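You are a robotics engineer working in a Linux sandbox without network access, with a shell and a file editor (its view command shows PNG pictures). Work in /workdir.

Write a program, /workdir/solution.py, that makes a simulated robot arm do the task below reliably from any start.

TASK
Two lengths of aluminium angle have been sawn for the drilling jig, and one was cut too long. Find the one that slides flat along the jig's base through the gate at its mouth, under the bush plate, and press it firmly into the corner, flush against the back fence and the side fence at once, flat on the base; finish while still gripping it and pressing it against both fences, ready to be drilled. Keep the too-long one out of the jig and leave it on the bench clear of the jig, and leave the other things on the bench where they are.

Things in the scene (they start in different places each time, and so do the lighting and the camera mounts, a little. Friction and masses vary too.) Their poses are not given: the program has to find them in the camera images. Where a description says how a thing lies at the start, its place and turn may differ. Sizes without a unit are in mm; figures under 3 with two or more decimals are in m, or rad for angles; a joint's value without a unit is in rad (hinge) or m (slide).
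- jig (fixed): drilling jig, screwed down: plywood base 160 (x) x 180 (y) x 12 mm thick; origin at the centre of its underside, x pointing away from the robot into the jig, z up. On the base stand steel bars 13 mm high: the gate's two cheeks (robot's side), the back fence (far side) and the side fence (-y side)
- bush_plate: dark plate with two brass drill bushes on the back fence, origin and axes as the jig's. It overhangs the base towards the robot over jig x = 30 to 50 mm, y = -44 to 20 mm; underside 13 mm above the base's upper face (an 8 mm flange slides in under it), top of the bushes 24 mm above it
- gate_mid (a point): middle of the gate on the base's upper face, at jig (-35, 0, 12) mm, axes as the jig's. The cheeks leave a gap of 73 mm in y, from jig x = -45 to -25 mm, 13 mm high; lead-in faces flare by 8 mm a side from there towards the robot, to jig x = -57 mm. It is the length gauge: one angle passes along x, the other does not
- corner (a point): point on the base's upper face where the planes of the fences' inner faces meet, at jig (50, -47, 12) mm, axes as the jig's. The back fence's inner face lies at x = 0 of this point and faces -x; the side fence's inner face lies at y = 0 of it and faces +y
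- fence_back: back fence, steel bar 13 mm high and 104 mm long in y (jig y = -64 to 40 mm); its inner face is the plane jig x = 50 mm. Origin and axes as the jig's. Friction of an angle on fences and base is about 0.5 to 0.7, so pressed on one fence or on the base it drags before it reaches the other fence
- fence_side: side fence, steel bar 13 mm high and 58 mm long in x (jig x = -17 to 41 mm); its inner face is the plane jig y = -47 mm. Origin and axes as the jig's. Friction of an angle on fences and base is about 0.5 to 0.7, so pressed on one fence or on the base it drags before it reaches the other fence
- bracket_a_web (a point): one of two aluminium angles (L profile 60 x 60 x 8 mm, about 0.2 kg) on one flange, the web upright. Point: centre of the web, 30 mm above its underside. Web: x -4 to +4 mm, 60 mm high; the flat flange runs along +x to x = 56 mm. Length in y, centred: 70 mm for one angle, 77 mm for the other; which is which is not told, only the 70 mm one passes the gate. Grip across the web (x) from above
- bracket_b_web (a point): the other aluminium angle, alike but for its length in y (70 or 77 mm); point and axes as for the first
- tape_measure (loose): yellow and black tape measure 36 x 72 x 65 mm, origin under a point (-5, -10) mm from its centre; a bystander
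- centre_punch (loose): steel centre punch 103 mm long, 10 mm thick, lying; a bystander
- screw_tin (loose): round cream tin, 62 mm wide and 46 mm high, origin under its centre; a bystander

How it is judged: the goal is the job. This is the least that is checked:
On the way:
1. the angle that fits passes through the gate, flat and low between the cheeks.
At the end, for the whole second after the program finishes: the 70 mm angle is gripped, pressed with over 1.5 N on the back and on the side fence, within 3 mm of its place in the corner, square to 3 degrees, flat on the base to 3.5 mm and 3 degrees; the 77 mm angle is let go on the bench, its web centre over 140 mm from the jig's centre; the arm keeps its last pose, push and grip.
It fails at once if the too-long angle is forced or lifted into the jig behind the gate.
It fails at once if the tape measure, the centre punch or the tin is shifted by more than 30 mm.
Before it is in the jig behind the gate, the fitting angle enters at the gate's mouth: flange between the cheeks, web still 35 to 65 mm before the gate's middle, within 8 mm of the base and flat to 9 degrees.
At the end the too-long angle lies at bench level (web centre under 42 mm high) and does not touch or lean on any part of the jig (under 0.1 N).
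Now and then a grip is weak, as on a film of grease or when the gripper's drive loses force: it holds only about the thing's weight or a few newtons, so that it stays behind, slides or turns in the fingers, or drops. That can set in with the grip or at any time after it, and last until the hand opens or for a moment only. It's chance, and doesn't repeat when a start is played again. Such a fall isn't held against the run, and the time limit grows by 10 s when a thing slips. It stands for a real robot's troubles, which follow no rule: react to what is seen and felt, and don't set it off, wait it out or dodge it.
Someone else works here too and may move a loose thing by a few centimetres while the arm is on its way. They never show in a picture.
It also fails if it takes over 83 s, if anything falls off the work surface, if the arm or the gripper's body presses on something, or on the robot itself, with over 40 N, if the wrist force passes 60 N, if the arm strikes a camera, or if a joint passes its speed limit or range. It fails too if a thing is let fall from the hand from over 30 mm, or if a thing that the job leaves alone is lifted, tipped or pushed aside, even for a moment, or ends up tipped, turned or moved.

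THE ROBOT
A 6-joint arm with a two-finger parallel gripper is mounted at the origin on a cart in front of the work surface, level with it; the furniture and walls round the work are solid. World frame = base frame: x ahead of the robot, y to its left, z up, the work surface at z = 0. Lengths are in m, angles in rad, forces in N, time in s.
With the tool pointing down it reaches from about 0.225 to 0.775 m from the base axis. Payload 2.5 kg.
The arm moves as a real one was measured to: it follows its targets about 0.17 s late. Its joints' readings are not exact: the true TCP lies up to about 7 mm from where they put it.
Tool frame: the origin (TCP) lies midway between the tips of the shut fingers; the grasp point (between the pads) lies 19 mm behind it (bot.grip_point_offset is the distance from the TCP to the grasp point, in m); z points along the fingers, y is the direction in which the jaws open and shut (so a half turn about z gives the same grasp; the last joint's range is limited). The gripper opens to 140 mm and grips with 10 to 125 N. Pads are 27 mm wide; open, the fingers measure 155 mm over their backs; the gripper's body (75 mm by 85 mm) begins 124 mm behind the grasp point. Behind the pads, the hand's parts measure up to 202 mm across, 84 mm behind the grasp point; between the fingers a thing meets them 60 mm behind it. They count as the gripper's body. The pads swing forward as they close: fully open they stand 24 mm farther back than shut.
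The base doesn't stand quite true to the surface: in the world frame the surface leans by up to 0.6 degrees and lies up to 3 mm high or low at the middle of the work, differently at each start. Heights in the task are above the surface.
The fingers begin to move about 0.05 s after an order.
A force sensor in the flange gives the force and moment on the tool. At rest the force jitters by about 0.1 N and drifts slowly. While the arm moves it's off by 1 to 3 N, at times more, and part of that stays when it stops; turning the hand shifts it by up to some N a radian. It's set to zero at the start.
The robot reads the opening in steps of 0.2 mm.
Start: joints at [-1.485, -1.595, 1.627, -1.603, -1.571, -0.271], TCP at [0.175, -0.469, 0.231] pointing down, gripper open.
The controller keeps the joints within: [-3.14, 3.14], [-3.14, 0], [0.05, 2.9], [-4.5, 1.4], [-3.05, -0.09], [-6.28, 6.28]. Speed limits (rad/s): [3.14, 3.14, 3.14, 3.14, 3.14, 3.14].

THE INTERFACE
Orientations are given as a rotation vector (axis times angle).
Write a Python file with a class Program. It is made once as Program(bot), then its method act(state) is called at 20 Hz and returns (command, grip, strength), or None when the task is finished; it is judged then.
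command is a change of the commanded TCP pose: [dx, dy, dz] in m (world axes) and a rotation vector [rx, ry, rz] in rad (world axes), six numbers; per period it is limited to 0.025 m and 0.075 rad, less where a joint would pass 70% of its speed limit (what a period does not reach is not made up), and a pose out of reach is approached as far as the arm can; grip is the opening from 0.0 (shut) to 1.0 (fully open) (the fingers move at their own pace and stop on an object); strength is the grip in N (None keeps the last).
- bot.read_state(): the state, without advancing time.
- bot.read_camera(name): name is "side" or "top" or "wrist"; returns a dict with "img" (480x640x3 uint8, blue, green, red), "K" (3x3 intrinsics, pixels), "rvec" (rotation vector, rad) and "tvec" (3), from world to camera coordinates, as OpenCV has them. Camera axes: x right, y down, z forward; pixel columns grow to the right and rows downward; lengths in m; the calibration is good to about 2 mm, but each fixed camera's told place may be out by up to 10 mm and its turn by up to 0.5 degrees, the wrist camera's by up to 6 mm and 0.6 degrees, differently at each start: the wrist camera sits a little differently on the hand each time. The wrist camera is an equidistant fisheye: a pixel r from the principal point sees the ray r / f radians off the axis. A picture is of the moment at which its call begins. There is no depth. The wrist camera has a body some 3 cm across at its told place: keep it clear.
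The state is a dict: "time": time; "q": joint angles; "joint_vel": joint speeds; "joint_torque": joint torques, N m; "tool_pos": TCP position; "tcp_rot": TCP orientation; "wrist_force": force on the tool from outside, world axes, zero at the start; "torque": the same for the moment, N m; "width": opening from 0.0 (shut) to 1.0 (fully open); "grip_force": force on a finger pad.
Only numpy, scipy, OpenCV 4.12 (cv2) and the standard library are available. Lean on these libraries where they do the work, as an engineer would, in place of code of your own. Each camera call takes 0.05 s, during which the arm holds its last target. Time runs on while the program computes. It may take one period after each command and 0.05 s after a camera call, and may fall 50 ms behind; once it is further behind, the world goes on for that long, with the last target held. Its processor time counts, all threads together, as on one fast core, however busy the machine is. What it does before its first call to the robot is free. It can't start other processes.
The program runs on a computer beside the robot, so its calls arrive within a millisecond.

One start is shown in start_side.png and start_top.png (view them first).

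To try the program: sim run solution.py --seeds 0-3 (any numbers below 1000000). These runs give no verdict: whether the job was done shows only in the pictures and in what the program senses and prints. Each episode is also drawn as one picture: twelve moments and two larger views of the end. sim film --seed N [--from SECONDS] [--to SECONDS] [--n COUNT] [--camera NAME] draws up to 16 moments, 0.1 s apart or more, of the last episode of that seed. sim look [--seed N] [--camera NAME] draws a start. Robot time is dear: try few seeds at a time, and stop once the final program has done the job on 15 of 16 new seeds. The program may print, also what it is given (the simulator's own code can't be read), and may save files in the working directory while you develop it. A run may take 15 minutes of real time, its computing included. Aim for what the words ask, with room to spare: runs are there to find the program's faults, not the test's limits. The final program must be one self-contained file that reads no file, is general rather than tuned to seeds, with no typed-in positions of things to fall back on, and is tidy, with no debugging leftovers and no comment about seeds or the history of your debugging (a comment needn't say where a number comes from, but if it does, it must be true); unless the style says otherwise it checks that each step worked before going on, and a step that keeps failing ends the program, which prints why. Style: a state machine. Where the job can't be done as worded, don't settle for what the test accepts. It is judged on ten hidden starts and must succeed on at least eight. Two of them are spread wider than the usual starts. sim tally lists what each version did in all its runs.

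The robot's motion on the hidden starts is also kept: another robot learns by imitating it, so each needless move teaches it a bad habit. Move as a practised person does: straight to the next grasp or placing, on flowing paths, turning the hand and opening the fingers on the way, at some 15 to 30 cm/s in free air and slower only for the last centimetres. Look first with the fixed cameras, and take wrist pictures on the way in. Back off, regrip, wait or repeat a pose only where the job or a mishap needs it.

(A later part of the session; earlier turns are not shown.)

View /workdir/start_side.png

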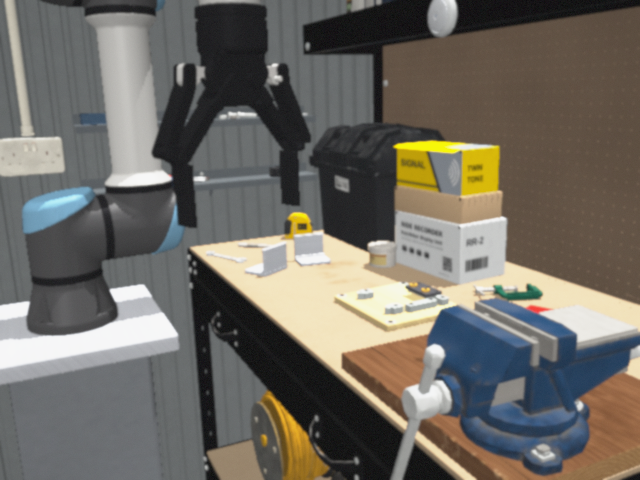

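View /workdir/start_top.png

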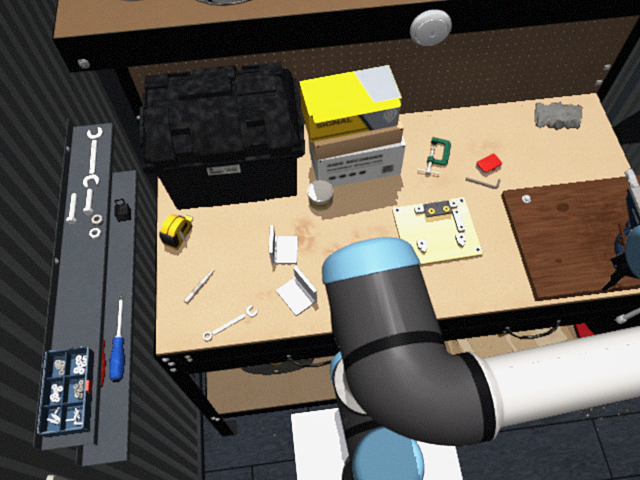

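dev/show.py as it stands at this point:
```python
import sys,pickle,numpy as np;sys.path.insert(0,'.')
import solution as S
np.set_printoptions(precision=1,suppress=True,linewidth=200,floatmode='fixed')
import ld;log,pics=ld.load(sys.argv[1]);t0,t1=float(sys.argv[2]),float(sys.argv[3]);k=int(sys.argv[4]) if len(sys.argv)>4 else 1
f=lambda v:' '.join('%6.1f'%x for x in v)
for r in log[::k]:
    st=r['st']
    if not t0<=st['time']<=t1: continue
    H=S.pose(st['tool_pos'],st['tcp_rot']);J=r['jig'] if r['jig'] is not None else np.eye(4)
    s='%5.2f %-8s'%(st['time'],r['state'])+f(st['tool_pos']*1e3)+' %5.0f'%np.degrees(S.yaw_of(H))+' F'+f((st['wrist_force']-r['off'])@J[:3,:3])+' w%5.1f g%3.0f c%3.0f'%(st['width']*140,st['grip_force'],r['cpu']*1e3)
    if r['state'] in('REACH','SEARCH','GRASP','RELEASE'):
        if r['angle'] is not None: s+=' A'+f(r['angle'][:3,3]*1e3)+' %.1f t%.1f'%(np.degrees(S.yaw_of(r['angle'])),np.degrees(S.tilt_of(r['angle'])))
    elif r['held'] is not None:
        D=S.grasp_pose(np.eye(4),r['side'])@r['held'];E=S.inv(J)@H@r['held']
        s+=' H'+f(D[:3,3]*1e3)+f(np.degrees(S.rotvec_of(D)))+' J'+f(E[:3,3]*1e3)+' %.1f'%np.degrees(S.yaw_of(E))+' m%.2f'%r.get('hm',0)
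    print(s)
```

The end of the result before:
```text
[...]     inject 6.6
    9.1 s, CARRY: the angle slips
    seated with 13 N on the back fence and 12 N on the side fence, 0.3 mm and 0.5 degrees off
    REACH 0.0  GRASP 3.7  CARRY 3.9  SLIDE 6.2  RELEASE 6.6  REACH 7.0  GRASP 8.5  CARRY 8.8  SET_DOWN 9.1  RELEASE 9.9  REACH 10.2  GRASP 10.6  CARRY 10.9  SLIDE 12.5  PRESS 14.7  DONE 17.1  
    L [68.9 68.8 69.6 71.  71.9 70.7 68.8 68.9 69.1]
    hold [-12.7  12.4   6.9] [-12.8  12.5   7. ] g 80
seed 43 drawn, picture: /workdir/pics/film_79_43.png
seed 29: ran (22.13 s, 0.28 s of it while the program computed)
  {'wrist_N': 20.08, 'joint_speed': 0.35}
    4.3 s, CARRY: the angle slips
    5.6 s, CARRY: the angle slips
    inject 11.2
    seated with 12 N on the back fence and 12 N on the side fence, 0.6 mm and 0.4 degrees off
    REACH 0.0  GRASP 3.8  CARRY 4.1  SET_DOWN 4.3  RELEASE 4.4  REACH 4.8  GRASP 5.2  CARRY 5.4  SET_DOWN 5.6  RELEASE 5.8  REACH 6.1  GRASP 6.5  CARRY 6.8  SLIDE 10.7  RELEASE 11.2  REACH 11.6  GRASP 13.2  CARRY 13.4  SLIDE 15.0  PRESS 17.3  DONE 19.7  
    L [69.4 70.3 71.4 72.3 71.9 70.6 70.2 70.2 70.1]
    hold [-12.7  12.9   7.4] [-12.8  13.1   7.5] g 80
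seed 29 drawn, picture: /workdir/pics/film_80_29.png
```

```bash
cd /workdir; python3 dev/show.py 29 3.7 6.9 1 | cut -c1-165; echo; python3 dev/show.py 29 11.2 14 2 | cut -c1-165; echo; python3 dev/show.py 43 6.6 11 2 | cut -c1-165; echo; python3 dev/show.py 36 7.2 13.3 3 | cut -c1-165
```

```text
 3.73 REACH    508.0  -47.3   29.7    76 F   0.1   -0.5    0.1 w 40.0 g  0 c 22 A 508.1  -47.5    8.7 166.0 t0.3
 3.83 GRASP    507.9  -47.4   27.4    76 F   0.0   -0.9    0.1 w 40.0 g  0 c  1 A 508.1  -47.5    8.7 166.0 t0.3
 3.88 GRASP    507.9  -47.4   26.9    76 F  -0.1   -0.9   -0.0 w 40.0 g  0 c  0 A 508.1  -47.5    8.7 166.0 t0.3
 3.93 GRASP    508.0  -47.4   26.8    76 F   0.2   -0.4    0.2 w 30.1 g  0 c  1 A 508.1  -47.5    8.7 166.0 t0.3
 3.98 GRASP    508.0  -47.5   26.7    76 F   0.3   -0.8    0.3 w 17.6 g  0 c  1 A 508.1  -47.5    8.7 166.0 t0.3
 4.03 GRASP    508.1  -47.5   26.7    76 F  -1.7   -2.4    1.7 w  7.5 g 15 c  1 A 508.1  -47.5    8.7 166.0 t0.3
 4.08 CARRY    508.3  -47.6   26.9    76 F   0.2    0.1    1.7 w  5.6 g 79 c 12 H   0.3   -0.1    0.2   0.4   -0.2    0.3 J -58.0  172.2   -0.0 170.7 m0.67
 4.18 CARRY    508.3  -47.6   27.0    76 F   1.3   -0.1   -0.5 w  5.6 g 79 c  1 H   0.3   -0.1    0.2   0.4   -0.2    0.3 J -58.1  172.2    0.0 170.7 m0.67
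 4.23 CARRY    507.8  -47.4   27.7    76 F   0.2    0.3   -3.9 w  5.6 g 78 c  1 H   0.3   -0.1    0.2   0.4   -0.2    0.3 J -58.6  172.4    0.8 170.7 m0.67
 4.28 SET_DOWN 507.7  -47.4   30.4    76 F  -0.1    0.9   -2.6 w  6.8 g 43 c 10 H   0.5   -0.1    0.4   0.5   -0.4    0.3 J -58.9  172.4    3.6 170.8 m0.67
 4.38 SET_DOWN 508.1  -47.5   38.8    76 F  -0.4    0.8   -0.0 w  7.4 g 17 c  1 H   0.5   -0.1    0.4   0.5   -0.4    0.3 J -58.5  172.3   12.0 170.8 m0.67
 4.43 RELEASE  508.8  -47.7   39.5    76 F  -0.8   -0.2    2.5 w  7.4 g 14 c 30 A 507.7  -50.3    9.6 166.4 t1.8
 4.53 RELEASE  508.8  -47.6   33.5    76 F   1.5   -0.3    0.3 w  7.4 g 17 c  0 A 507.7  -50.3    9.6 166.4 t1.8
 4.58 RELEASE  508.5  -47.2   32.8    76 F   0.2   -0.4   -2.8 w  7.4 g 17 c  1 A 507.7  -50.3    9.6 166.4 t1.8
 4.63 RELEASE  508.6  -46.6   34.2    76 F  -0.6    0.5   -1.9 w  7.4 g 16 c  1 A 507.7  -50.3    9.6 166.4 t1.8
 4.68 RELEASE  509.1  -46.1   35.9    76 F   0.1    0.2   -0.5 w 17.3 g  0 c  1 A 507.7  -50.3    9.6 166.4 t1.8
 4.73 RELEASE  509.3  -45.9   36.9    76 F   0.0    0.0   -0.6 w 29.8 g  0 c  1 A 507.7  -50.3    9.6 166.4 t1.8
 4.78 REACH    509.4  -45.7   37.5    76 F  -0.1   -0.0   -0.2 w 39.3 g  0 c 27 A 507.5  -48.9    9.2 166.3 t0.3
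 4.88 REACH    509.5  -45.6   38.0    76 F   0.2    0.7   -0.1 w 40.0 g  0 c  1 A 507.5  -48.9    9.2 166.3 t0.3
 4.93 REACH    509.4  -46.0   37.2    76 F   0.2    0.5    0.8 w 40.0 g  0 c  1 A 507.5  -48.9    9.2 166.3 t0.3
 4.98 REACH    508.9  -46.8   35.2    76 F  -0.1    0.5   -0.3 w 40.0 g  0 c  1 A 507.5  -48.9    9.2 166.3 t0.3
 5.03 REACH    508.5  -47.5   33.1    76 F   0.2    0.5   -0.7 w 40.0 g  0 c 27 A 507.5  -49.0    8.9 166.4 t0.3
 5.13 REACH    507.9  -48.4   29.9    76 F  -0.2    0.7   -0.6 w 40.0 g  0 c  1 A 507.5  -49.0    8.9 166.4 t0.3
 5.18 GRASP    507.9  -48.6   28.9    76 F   0.2    1.2   -0.5 w 40.0 g  0 c  1 A 507.5  -49.0    8.9 166.4 t0.3
 5.23 GRASP    507.8  -48.8   28.2    76 F   0.1    0.5   -0.5 w 40.0 g  0 c  1 A 507.5  -49.0    8.9 166.4 t0.3
 5.28 GRASP    507.8  -48.9   27.7    76 F  -0.0    0.6   -0.5 w 30.1 g  0 c  1 A 507.5  -49.0    8.9 166.4 t0.3
 5.33 GRASP    507.7  -49.0   27.4    76 F  -0.1    1.0   -0.6 w 17.6 g  0 c  1 A 507.5  -49.0    8.9 166.4 t0.3
 5.38 GRASP    507.8  -49.1   27.3    76 F  -0.6    0.0    1.4 w  7.5 g 14 c  1 A 507.5  -49.0    8.9 166.4 t0.3
 5.43 CARRY    508.1  -49.2   27.5    76 F  -0.2    0.3    3.5 w  5.6 g 79 c 14 H   0.3   -0.1   -0.2   0.4   -0.2    0.3 J -58.1  170.6    0.1 171.1 m0.66
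 5.53 CARRY    508.1  -49.2   27.5    76 F   0.7    0.1    1.5 w  5.6 g 79 c  1 H   0.3   -0.1   -0.2   0.4   -0.2    0.3 J -58.2  170.6    0.1 171.1 m0.66
 5.58 CARRY    507.6  -49.0   28.2    76 F   0.2   -0.2   -4.9 w  5.6 g 78 c  1 H   0.3   -0.1   -0.2   0.4   -0.2    0.3 J -58.7  170.7    0.8 171.1 m0.66
 5.63 SET_DOWN 507.4  -49.0   30.8    76 F  -0.3   -0.1   -4.6 w  6.8 g 43 c 13 H   0.5   -0.1   -0.0   0.6   -0.4    0.3 J -59.1  170.8    3.6 171.2 m0.68
 5.73 SET_DOWN 507.8  -49.1   39.2    76 F  -0.3   -0.5   -0.9 w  7.5 g 14 c  1 H   0.5   -0.1   -0.0   0.6   -0.4    0.3 J -58.7  170.7   11.9 171.2 m0.68
 5.78 RELEASE  508.5  -49.3   39.9    76 F  -0.9   -0.2    3.0 w  7.5 g 13 c 11 A 508.9  -49.6   16.7 166.8 t0.8
 5.88 RELEASE  508.4  -49.3   33.8    76 F   1.6   -0.6   -1.2 w  7.5 g 15 c  1 A 508.9  -49.6   16.7 166.8 t0.8
 5.93 RELEASE  508.0  -49.1   33.2    76 F   0.3   -0.1   -3.8 w  7.5 g 15 c  1 A 508.9  -49.6   16.7 166.8 t0.8
 5.98 RELEASE  507.8  -49.0   34.6    76 F   0.8   -0.1   -2.6 w  7.5 g 15 c  1 A 508.9  -49.6   16.7 166.8 t0.8
 6.03 RELEASE  507.9  -49.0   36.3    76 F   0.4   -0.1   -0.6 w 17.4 g  0 c  1 A 508.9  -49.6   16.7 166.8 t0.8
 6.08 RELEASE  507.9  -49.0   37.3    76 F   0.3    0.2   -1.1 w 29.8 g  0 c  1 A 508.9  -49.6   16.7 166.8 t0.8
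 6.13 REACH    507.9  -49.0   37.9    76 F   0.0    0.0   -1.2 w 39.3 g  0 c 28 A 506.8  -50.8    9.5 166.7 t0.3
 6.23 REACH    507.9  -49.0   38.4    76 F  -0.2   -0.3   -0.5 w 40.0 g  0 c  1 A 506.8  -50.8    9.5 166.7 t0.3
 6.28 REACH    507.9  -49.3   37.6    76 F   0.4   -0.1   -0.2 w 40.0 g  0 c  1 A 506.8  -50.8    9.5 166.7 t0.3
 6.33 REACH    507.6  -49.8   35.6    77 F   0.2   -0.2   -1.1 w 40.0 g  0 c  1 A 506.8  -50.8    9.5 166.7 t0.3
 6.38 REACH    507.4  -50.2   33.5    77 F   0.3   -0.1   -1.0 w 40.0 g  0 c 27 A 506.9  -51.0    9.0 166.8 t0.3
 6.48 REACH    507.1  -50.6   30.3    77 F  -0.1   -0.5   -1.1 w 40.0 g  0 c  1 A 506.9  -51.0    9.0 166.8 t0.3
 6.53 GRASP    507.1  -50.7   29.2    77 F   0.2   -0.3   -1.2 w 40.0 g  0 c  1 A 506.9  -51.0    9.0 166.8 t0.3
 6.58 GRASP    507.1  -50.8   28.4    77 F   0.2   -0.1   -1.3 w 40.0 g  0 c  1 A 506.9  -51.0    9.0 166.8 t0.3
 6.63 GRASP    507.0  -50.9   27.8    77 F   0.2   -0.3   -1.5 w 30.1 g  0 c  1 A 506.9  -51.0    9.0 166.8 t0.3
 6.68 GRASP    507.1  -51.0   27.5    77 F  -0.0   -0.4   -1.1 w 17.6 g  0 c  1 A 506.9  -51.0    9.0 166.8 t0.3
 6.73 GRASP    507.1  -51.0   27.4    77 F  -0.7   -0.9    0.5 w  7.5 g 14 c  1 A 506.9  -51.0    9.0 166.8 t0.3
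 6.78 CARRY    507.4  -51.2   27.6    77 F   0.1   -0.1    4.2 w  5.6 g 79 c 12 H   0.3   -0.0   -0.2   0.4   -0.2    0.3 J -58.7  168.5    0.2 171.5 m0.67
 6.88 CARRY    507.4  -51.2   27.6    77 F   0.7    0.2    1.4 w  5.6 g 79 c  1 H   0.3   -0.0   -0.2   0.4   -0.2    0.3 J -58.7  168.5    0.2 171.5 m0.67

11.23 RELEASE  437.4 -208.3   42.4   -95 F  -1.9    0.4    6.7 w  5.6 g 79 c  1 A 437.6 -208.6   24.3 -4.7 t0.4
11.33 RELEASE  439.2 -208.6   42.5   -95 F  -0.4   -0.5    4.6 w  5.6 g 79 c  1 A 437.6 -208.6   24.3 -4.7 t0.4
11.43 RELEASE  438.4 -208.5   42.5   -95 F   0.7   -0.0    2.7 w  5.6 g 79 c  1 A 437.6 -208.6   24.3 -4.7 t0.4
11.53 RELEASE  437.6 -208.3   42.3   -95 F   0.2   -0.2    1.8 w 28.0 g  0 c  1 A 437.6 -208.6   24.3 -4.7 t0.4
11.68 REACH    437.3 -208.3   42.4   -95 F  -0.4   -0.0    1.5 w 40.0 g  0 c  1 A 441.5 -209.4   13.7 -4.2 t18.8
11.78 REACH    437.1 -208.2   46.2   -95 F  -0.9    0.5    1.0 w 40.0 g  0 c  1 A 441.5 -209.4   13.7 -4.2 t18.8
11.93 REACH    437.4 -208.4   62.1   -95 F  -0.6   -0.4    2.1 w 40.0 g  0 c  1 A 441.8 -209.5   13.8 -4.1 t20.4
12.03 REACH    437.5 -208.5   73.0   -95 F   0.8    0.4    2.6 w 40.0 g  0 c  1 A 441.8 -209.5   13.8 -4.1 t20.4
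12.18 REACH    437.2 -208.5   86.5   -95 F   1.3    0.2    3.4 w 40.0 g  0 c  1 A 442.0 -209.5   13.3 -4.2 t21.1
12.28 REACH    437.0 -208.6   91.4   -95 F   0.9   -0.5    3.1 w 40.0 g  0 c  1 A 442.0 -209.5   13.3 -4.2 t21.1
12.43 REACH    436.1 -208.6   90.4   -95 F   0.0    0.3    4.0 w 40.0 g  0 c  2 A 441.9 -209.8   12.5 -4.1 t21.7
12.53 REACH    436.2 -209.1   82.2   -95 F   0.2    1.1    4.6 w 40.0 g  0 c  2 A 441.9 -209.8   12.5 -4.1 t21.7
12.68 REACH    435.5 -209.1   61.7   -95 F   0.6    0.2    2.9 w 40.0 g  0 c  2 A 440.5 -209.9   11.6 -4.1 t21.5
12.78 REACH    434.8 -209.0   50.5   -95 F   0.6    0.5    3.9 w 40.0 g  0 c  2 A 440.5 -209.9   11.6 -4.1 t21.5
12.93 REACH    433.9 -208.9   37.9   -95 F   0.6    0.2    4.0 w 40.0 g  0 c  2 A 444.5 -210.3   11.8 -4.1 t24.4
13.03 REACH    435.0 -209.0   33.4   -95 F   0.5    0.2    4.4 w 40.0 g  0 c  1 A 444.5 -210.3   11.8 -4.1 t24.4
13.18 GRASP    436.2 -209.0   29.5   -95 F   0.7   -0.1    4.1 w 40.0 g  0 c  2 A 444.6 -210.0   11.7 -4.1 t24.4
13.28 GRASP    436.7 -209.0   28.6   -95 F   0.9   -0.3    4.7 w 30.1 g  0 c  2 A 444.6 -210.0   11.7 -4.1 t24.4
13.38 GRASP    436.9 -208.9   28.2   -95 F   3.5    2.1    6.7 w  7.5 g 16 c  1 A 444.6 -210.0   11.7 -4.1 t24.4
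13.53 CARRY    437.1 -209.0   28.4   -95 F  -0.6   -0.3    0.7 w  5.6 g 80 c  2 H   0.4   -0.0   -0.1   0.1   -0.4    0.3 J-103.2   -0.8   -0.1 0.5 m0.63
13.63 CARRY    436.7 -208.6   31.7   -95 F  -0.1   -0.5   -3.8 w  5.6 g 79 c  1 H   0.4   -0.0   -0.1   0.1   -0.4    0.3 J-103.6   -0.5    3.2 0.5 m0.63
13.78 CARRY    437.0 -209.0   48.9   -95 F   0.4   -0.5   -0.1 w  5.6 g 79 c  2 H   0.3   -0.6    0.2  -0.2   -0.4    0.3 J-103.1   -1.5   19.7 0.5 m0.61
13.88 CARRY    436.9 -208.9   63.4   -95 F  -0.1   -0.2    0.8 w  5.6 g 79 c  2 H   0.3   -0.6    0.2  -0.2   -0.4    0.3 J-103.1   -1.8   34.1 0.5 m0.61

 6.64 RELEASE  446.3 -259.2   43.1    98 F  -1.9    0.3    8.1 w  5.5 g 80 c  1 A 444.9 -260.2   23.1 8.0 t0.9
 6.74 RELEASE  446.6 -259.3   43.2    98 F   0.9   -0.8    3.7 w  5.5 g 80 c  1 A 444.9 -260.2   23.1 8.0 t0.9
 6.84 RELEASE  445.8 -259.3   43.2    98 F   0.3   -0.5    3.7 w  5.5 g 80 c  1 A 444.9 -260.2   23.1 8.0 t0.9
 6.94 RELEASE  445.2 -259.3   43.0    98 F  -0.7   -0.3    1.9 w 27.9 g  1 c  0 A 444.9 -260.2   23.1 8.0 t0.9
 7.09 REACH    445.0 -259.3   43.0    98 F  -0.5   -0.3    1.2 w 40.0 g  0 c  1 A 447.7 -259.8   11.9 7.8 t17.8
 7.19 REACH    444.8 -259.1   46.9    98 F  -0.4    0.3    0.6 w 40.0 g  0 c  1 A 447.7 -259.8   11.9 7.8 t17.8
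 7.34 REACH    445.1 -259.4   62.6    98 F   0.0   -0.5    1.4 w 40.0 g  0 c  1 A 448.0 -259.8   11.6 7.8 t19.3
 7.44 REACH    445.2 -259.4   73.1    98 F   0.4    0.0    2.3 w 40.0 g  0 c  1 A 448.0 -259.8   11.6 7.8 t19.3
 7.59 REACH    444.6 -259.7   85.7    98 F   0.6    0.2    2.6 w 40.0 g  0 c  1 A 447.9 -259.6   11.7 7.7 t19.2
 7.69 REACH    444.1 -259.8   90.2    98 F   0.6    0.3    2.5 w 40.0 g  0 c  1 A 447.9 -259.6   11.7 7.7 t19.2
 7.84 REACH    442.9 -260.1   88.9    98 F  -0.5   -0.2    2.3 w 40.0 g  0 c  1 A 447.7 -259.6   11.1 7.6 t19.6
 7.94 REACH    442.8 -260.6   80.5    98 F   0.7   -0.6    2.3 w 40.0 g  0 c  1 A 447.7 -259.6   11.1 7.6 t19.6
 8.09 REACH    442.0 -260.6   60.0    98 F   0.1    0.1    1.2 w 40.0 g  0 c  1 A 446.6 -260.1    9.8 7.9 t19.0
 8.19 REACH    441.6 -260.8   49.1    98 F  -0.0    0.3    2.1 w 40.0 g  0 c  1 A 446.6 -260.1    9.8 7.9 t19.0
 8.34 REACH    441.0 -260.7   36.5    98 F   0.5    0.3    1.8 w 40.0 g  0 c  1 A 446.0 -260.2   10.0 8.4 t18.9
 8.44 REACH    440.6 -260.8   31.7    98 F   0.5    0.0    1.9 w 40.0 g  0 c  1 A 446.0 -260.2   10.0 8.4 t18.9
 8.59 GRASP    440.4 -260.7   28.3    98 F   0.4   -0.4    1.6 w 40.0 g  0 c  1 A 445.4 -260.2   11.2 8.2 t18.5
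 8.69 GRASP    440.3 -260.8   27.6    98 F   0.3    0.1    1.8 w 17.6 g  0 c  1 A 445.4 -260.2   11.2 8.2 t18.5
 8.79 CARRY    440.5 -261.0   27.8    98 F  -0.3    0.4    2.9 w  5.8 g 80 c 14 H  -0.5    0.2    0.7  -0.3   -0.0   -0.3 J-112.5   -0.4    1.0 -0.2 m0.50
 8.94 CARRY    440.2 -260.7   28.6    98 F   0.1    0.1   -4.7 w  5.8 g 79 c  1 H  -0.5    0.2    0.7  -0.3   -0.0   -0.3 J-112.9   -0.1    1.7 -0.3 m0.50
 9.04 CARRY    440.0 -260.6   35.4    98 F   0.2   -0.1   -3.1 w  5.8 g 79 c 15 H  -0.7   -0.0    0.6  -0.6    0.1   -0.3 J-113.2   -0.3    7.4 -0.2 m0.51
 9.19 SET_DOWN 440.3 -260.9   55.0    98 F   0.3    0.4   -0.2 w  7.4 g 20 c 10 H  -0.7   -0.1    0.7  -0.5    0.1   -0.3 J-112.9   -0.8   27.1 -0.2 m0.54
 9.34 SET_DOWN 440.6 -261.0   53.4    98 F   0.0   -0.2   -0.9 w  7.5 g 20 c 13 H  -0.7   -0.0    0.7  -0.6    0.1   -0.4 J-112.5   -0.9   25.4 -0.2 m0.54
 9.49 SET_DOWN 440.5 -260.6   45.4    98 F   0.3    0.1   -1.8 w  7.4 g 19 c 10 H  -0.8    1.0    0.5  -0.3    0.2   -0.4 J-112.8    0.5   17.3 -0.3 m0.55
 9.64 SET_DOWN 440.5 -260.8   42.3    98 F   0.2   -0.2   -1.1 w  7.4 g 16 c 12 H  -1.4    4.4   -1.0  -0.1    0.4   -0.5 J-112.8    3.8   12.5 -0.4 m0.51
 9.79 SET_DOWN 440.8 -261.9   40.4    98 F  -1.2    1.6    1.7 w  7.4 g 17 c 29 H   0.5    0.8  -15.5   2.6   -1.3    0.5 J-106.5   -1.0   -2.6 0.6 m0.64
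 9.94 RELEASE  440.5 -263.9   38.8    98 F  -0.2   -0.1    2.4 w  7.2 g 20 c  1 A 452.1 -261.7    7.6 8.7 t20.0
10.04 RELEASE  439.9 -263.6   38.5    98 F  -0.1   -0.5    1.2 w  7.2 g 20 c  0 A 452.1 -261.7    7.6 8.7 t20.0
10.14 RELEASE  440.1 -263.4   38.6    98 F   0.3   -0.1    0.6 w 17.1 g  0 c  1 A 452.1 -261.7    7.6 8.7 t20.0
10.24 REACH    440.2 -263.3   38.6    98 F   0.3   -0.1    0.2 w 39.3 g  0 c 24 A 448.5 -260.4   11.0 8.1 t20.1
10.39 REACH    440.8 -263.2   37.8    98 F   0.2   -0.2    1.5 w 40.0 g  0 c  1 A 448.5 -260.4   11.0 8.1 t20.1
10.49 REACH    441.7 -262.0   33.6    98 F  -0.0   -0.7    0.2 w 40.0 g  0 c 22 A 448.4 -260.4   10.5 8.2 t20.2
10.64 GRASP    442.5 -261.2   29.6    98 F   0.4   -1.0    0.1 w 40.0 g  0 c  1 A 448.4 -260.4   10.5 8.2 t20.2
10.74 GRASP    442.6 -261.0   28.4    98 F   0.4   -0.1    0.4 w 30.1 g  0 c  1 A 448.4 -260.4   10.5 8.2 t20.2
10.84 GRASP    442.7 -261.0   27.9    98 F   1.0   -0.3    1.6 w  7.5 g 16 c  1 A 448.4 -260.4   10.5 8.2 t20.2
10.99 CARRY    442.8 -261.1   28.1    98 F  -1.1    0.3    1.8 w  5.6 g 80 c  1 H  -0.6    0.1    0.1  -0.1   -0.0   -0.2 J-109.9   -1.1    1.0 -0.2 m0.50

 7.21 SLIDE    373.5 -131.6   39.6    88 F   0.3    0.3    0.1 w  6.0 g 78 c  1 H   1.1   -0.2   -0.4  -0.2    0.4    0.1 J-120.2    0.2   15.5 0.1 m0.51
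 7.36 SLIDE    374.1 -131.7   38.1    88 F   0.4   -0.1    0.3 w  6.0 g 78 c 14 H   1.1   -0.2   -0.4  -0.3    0.4    0.1 J-119.7    0.1   14.1 0.0 m0.51
 7.56 SLIDE    377.4 -131.8   36.7    88 F   0.1   -0.3    0.3 w  6.0 g 78 c  1 H   1.1   -0.2   -0.4  -0.3    0.4    0.1 J-116.4    0.1   12.7 -0.0 m0.51
 7.76 SLIDE    381.6 -132.2   35.6    88 F  -2.3    0.7    9.3 w  6.0 g 79 c  1 H   1.1   -0.2   -0.4  -0.3    0.4    0.0 J-112.2   -0.2   11.6 -0.0 m0.52
 7.96 SLIDE    390.9 -132.7   35.9    88 F  -5.6   -4.1    4.6 w  6.0 g 78 c  1 H   1.3   -0.3   -0.2  -0.5    0.3   -0.2 J-102.7   -0.4   12.1 -0.3 m0.52
 8.11 SLIDE    401.5 -134.0   36.3    88 F  -1.5  -10.9    0.5 w  6.0 g 79 c 14 H   1.1   -0.7   -0.6  -0.4    0.4   -0.3 J -92.5   -2.2   12.6 -0.4 m0.50
 8.31 SLIDE    417.4 -134.6   36.4    88 F  -1.7  -11.9    0.6 w  6.0 g 79 c  1 H   1.1   -0.7   -0.6  -0.4    0.4   -0.3 J -76.6   -2.3   12.6 -0.3 m0.50
 8.51 SLIDE    433.4 -135.4   36.4    88 F  -1.7  -10.4    0.4 w  6.0 g 79 c  1 H   1.1   -1.0   -0.5  -0.2    0.4   -0.1 J -60.8    1.0   12.7 -0.1 m0.52
 8.71 SLIDE    449.9 -136.7   36.0    88 F  -0.1   -0.2    1.2 w  6.0 g 79 c  1 H   1.1   -0.6   -0.7  -0.5    0.5   -0.1 J -44.1    0.7   11.3 0.2 m0.53
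 8.86 SLIDE    461.5 -138.0   35.9    88 F  -0.3    0.1    1.5 w  6.0 g 79 c 14 H   1.1   -0.2   -0.5  -0.3    0.5   -0.1 J -32.5    0.3   11.7 0.2 m0.58
 9.06 SLIDE    474.2 -139.6   35.9    88 F  -0.4    0.8    2.7 w  6.0 g 79 c  1 H   1.1   -0.2   -0.5  -0.3    0.5   -0.1 J -19.8   -0.8   11.7 0.1 m0.58
 9.26 SLIDE    480.8 -144.7   35.9    88 F  -0.2    0.8    3.1 w  6.0 g 80 c  1 H   1.2   -0.3   -0.6  -0.3    0.5   -0.1 J -13.0   -5.7   11.9 0.2 m0.46
 9.46 PRESS    483.8 -148.1   35.9    88 F  -0.3    0.8    3.8 w  6.0 g 80 c  1 H   1.2   -0.3   -0.7  -0.2    0.5    0.1 J  -9.8   -9.0   11.6 0.2 m0.66
 9.61 PRESS    484.7 -149.3   35.9    88 F  -0.2    1.1    3.6 w  6.0 g 80 c 15 H   1.2   -0.3   -0.7  -0.2    0.5    0.0 J  -8.8  -10.1   11.3 0.1 m0.66
 9.81 PRESS    485.1 -150.2   35.9    88 F  -0.1    1.0    3.3 w  6.0 g 80 c  1 H   1.2   -0.3   -0.7  -0.2    0.5    0.0 J  -8.4  -11.0   11.3 0.1 m0.66
10.01 PRESS    485.2 -151.0   35.9    88 F  -0.4    1.0    2.9 w  6.0 g 80 c  1 H   1.2   -0.2   -0.6  -0.2    0.5   -0.0 J  -8.2  -11.7   11.4 0.0 m0.65
10.21 PRESS    485.4 -151.5   35.9    88 F  -1.9    4.2    6.1 w  6.0 g 80 c  1 H   1.2   -0.2   -0.6  -0.2    0.5    0.0 J  -8.0  -12.3   11.3 0.0 m0.66
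10.36 PRESS    485.4 -151.7   36.0    88 F  -3.6    8.0    8.8 w  6.0 g 80 c 15 H   1.2   -0.1   -0.6  -0.2    0.5   -0.1 J  -8.0  -12.2   11.4 -0.1 m0.66
10.56 BACK_OUT 486.1 -151.7   36.0    88 F  -3.0    7.4    7.0 w  6.0 g 80 c  1 H   1.2   -0.1   -0.6  -0.2    0.5   -0.1 J  -7.3  -12.1   11.5 -0.1 m0.66
10.76 BACK_OUT 486.2 -150.0   36.4    88 F  -0.1   -0.1    0.3 w  6.0 g 79 c  1 H   1.2   -0.1   -0.5  -0.2    0.5   -0.1 J  -7.3  -10.4   11.8 -0.1 m0.66
10.96 BACK_OUT 486.2 -145.3   37.3    88 F   0.1   -0.1   -0.1 w  6.0 g 79 c  1 H   1.1   -0.1   -0.4  -0.2    0.6   -0.1 J  -7.6   -5.9   12.9 0.1 m0.64
11.11 BACK_OUT 486.0 -143.0   37.6    88 F   0.8    0.0    0.5 w  6.0 g 79 c 15 H   1.1   -0.1   -0.5  -0.2    0.5    0.1 J  -7.8   -3.7   13.2 0.2 m0.52
11.31 BACK_OUT 478.6 -140.9   37.9    88 F   0.5    0.5   -0.3 w  6.0 g 79 c  1 H   1.1   -0.1   -0.5  -0.2    0.5    0.1 J -15.3   -1.8   13.5 0.2 m0.52
11.51 BACK_OUT 467.1 -139.6   38.1    88 F   1.1   -0.5   -0.2 w  6.0 g 79 c  1 H   1.1   -0.1   -0.4  -0.2    0.5    0.0 J -26.9   -0.8   14.0 0.1 m0.46
11.71 BACK_OUT 454.8 -138.7   38.0    88 F   1.1    0.1    0.1 w  6.0 g 79 c  1 H   1.1   -0.0   -0.4  -0.1    0.5   -0.1 J -39.2   -0.3   14.1 -0.1 m0.57
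11.86 BACK_OUT 446.1 -138.3   37.9    88 F   0.7    0.3    0.2 w  6.0 g 79 c 16 H   1.2   -0.3   -0.5  -0.4    0.5    0.0 J -47.7   -0.4   13.4 -0.1 m0.56
12.06 BACK_OUT 434.2 -137.8   37.9    88 F   0.4    0.2    0.1 w  6.0 g 79 c  1 H   1.2   -0.3   -0.5  -0.4    0.5    0.0 J -59.7   -0.3   13.4 -0.0 m0.56
12.26 BACK_OUT 422.2 -137.2   38.0    88 F   0.9    0.0   -0.3 w  6.0 g 79 c  1 H   1.1   -0.4   -0.5  -0.4    0.4    0.0 J -71.8   -0.1   14.1 -0.2 m0.55
12.46 BACK_OUT 409.9 -136.7   37.9    88 F   0.3    0.3    0.1 w  6.0 g 79 c  1 H   1.1   -0.3   -0.3  -0.4    0.4   -0.1 J -84.1    0.1   14.2 -0.2 m0.52
12.61 BACK_OUT 401.1 -136.5   37.8    88 F   0.3   -0.4   -0.1 w  6.0 g 79 c 17 H   1.1   -0.2   -0.3  -0.4    0.4   -0.0 J -92.7    0.3   14.2 -0.1 m0.52
12.81 BACK_OUT 389.3 -136.2   37.7    88 F   0.3   -0.2    0.2 w  6.0 g 79 c  1 H   1.1   -0.2   -0.3  -0.4    0.4   -0.0 J-104.5    0.2   14.0 -0.1 m0.52
13.01 BACK_OUT 381.1 -136.0   37.6    88 F   0.5    0.6    0.2 w  6.0 g 79 c  1 H   1.1   -0.3   -0.4  -0.4    0.4   -0.0 J-112.5    0.2   13.7 -0.1 m0.53
13.21 SLIDE    376.9 -135.9   37.6    88 F   0.5   -0.0   -0.2 w  6.0 g 79 c  1 H   1.1   -0.2   -0.4  -0.3    0.4    0.1 J-116.8    0.2   13.9 0.1 m0.52
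```

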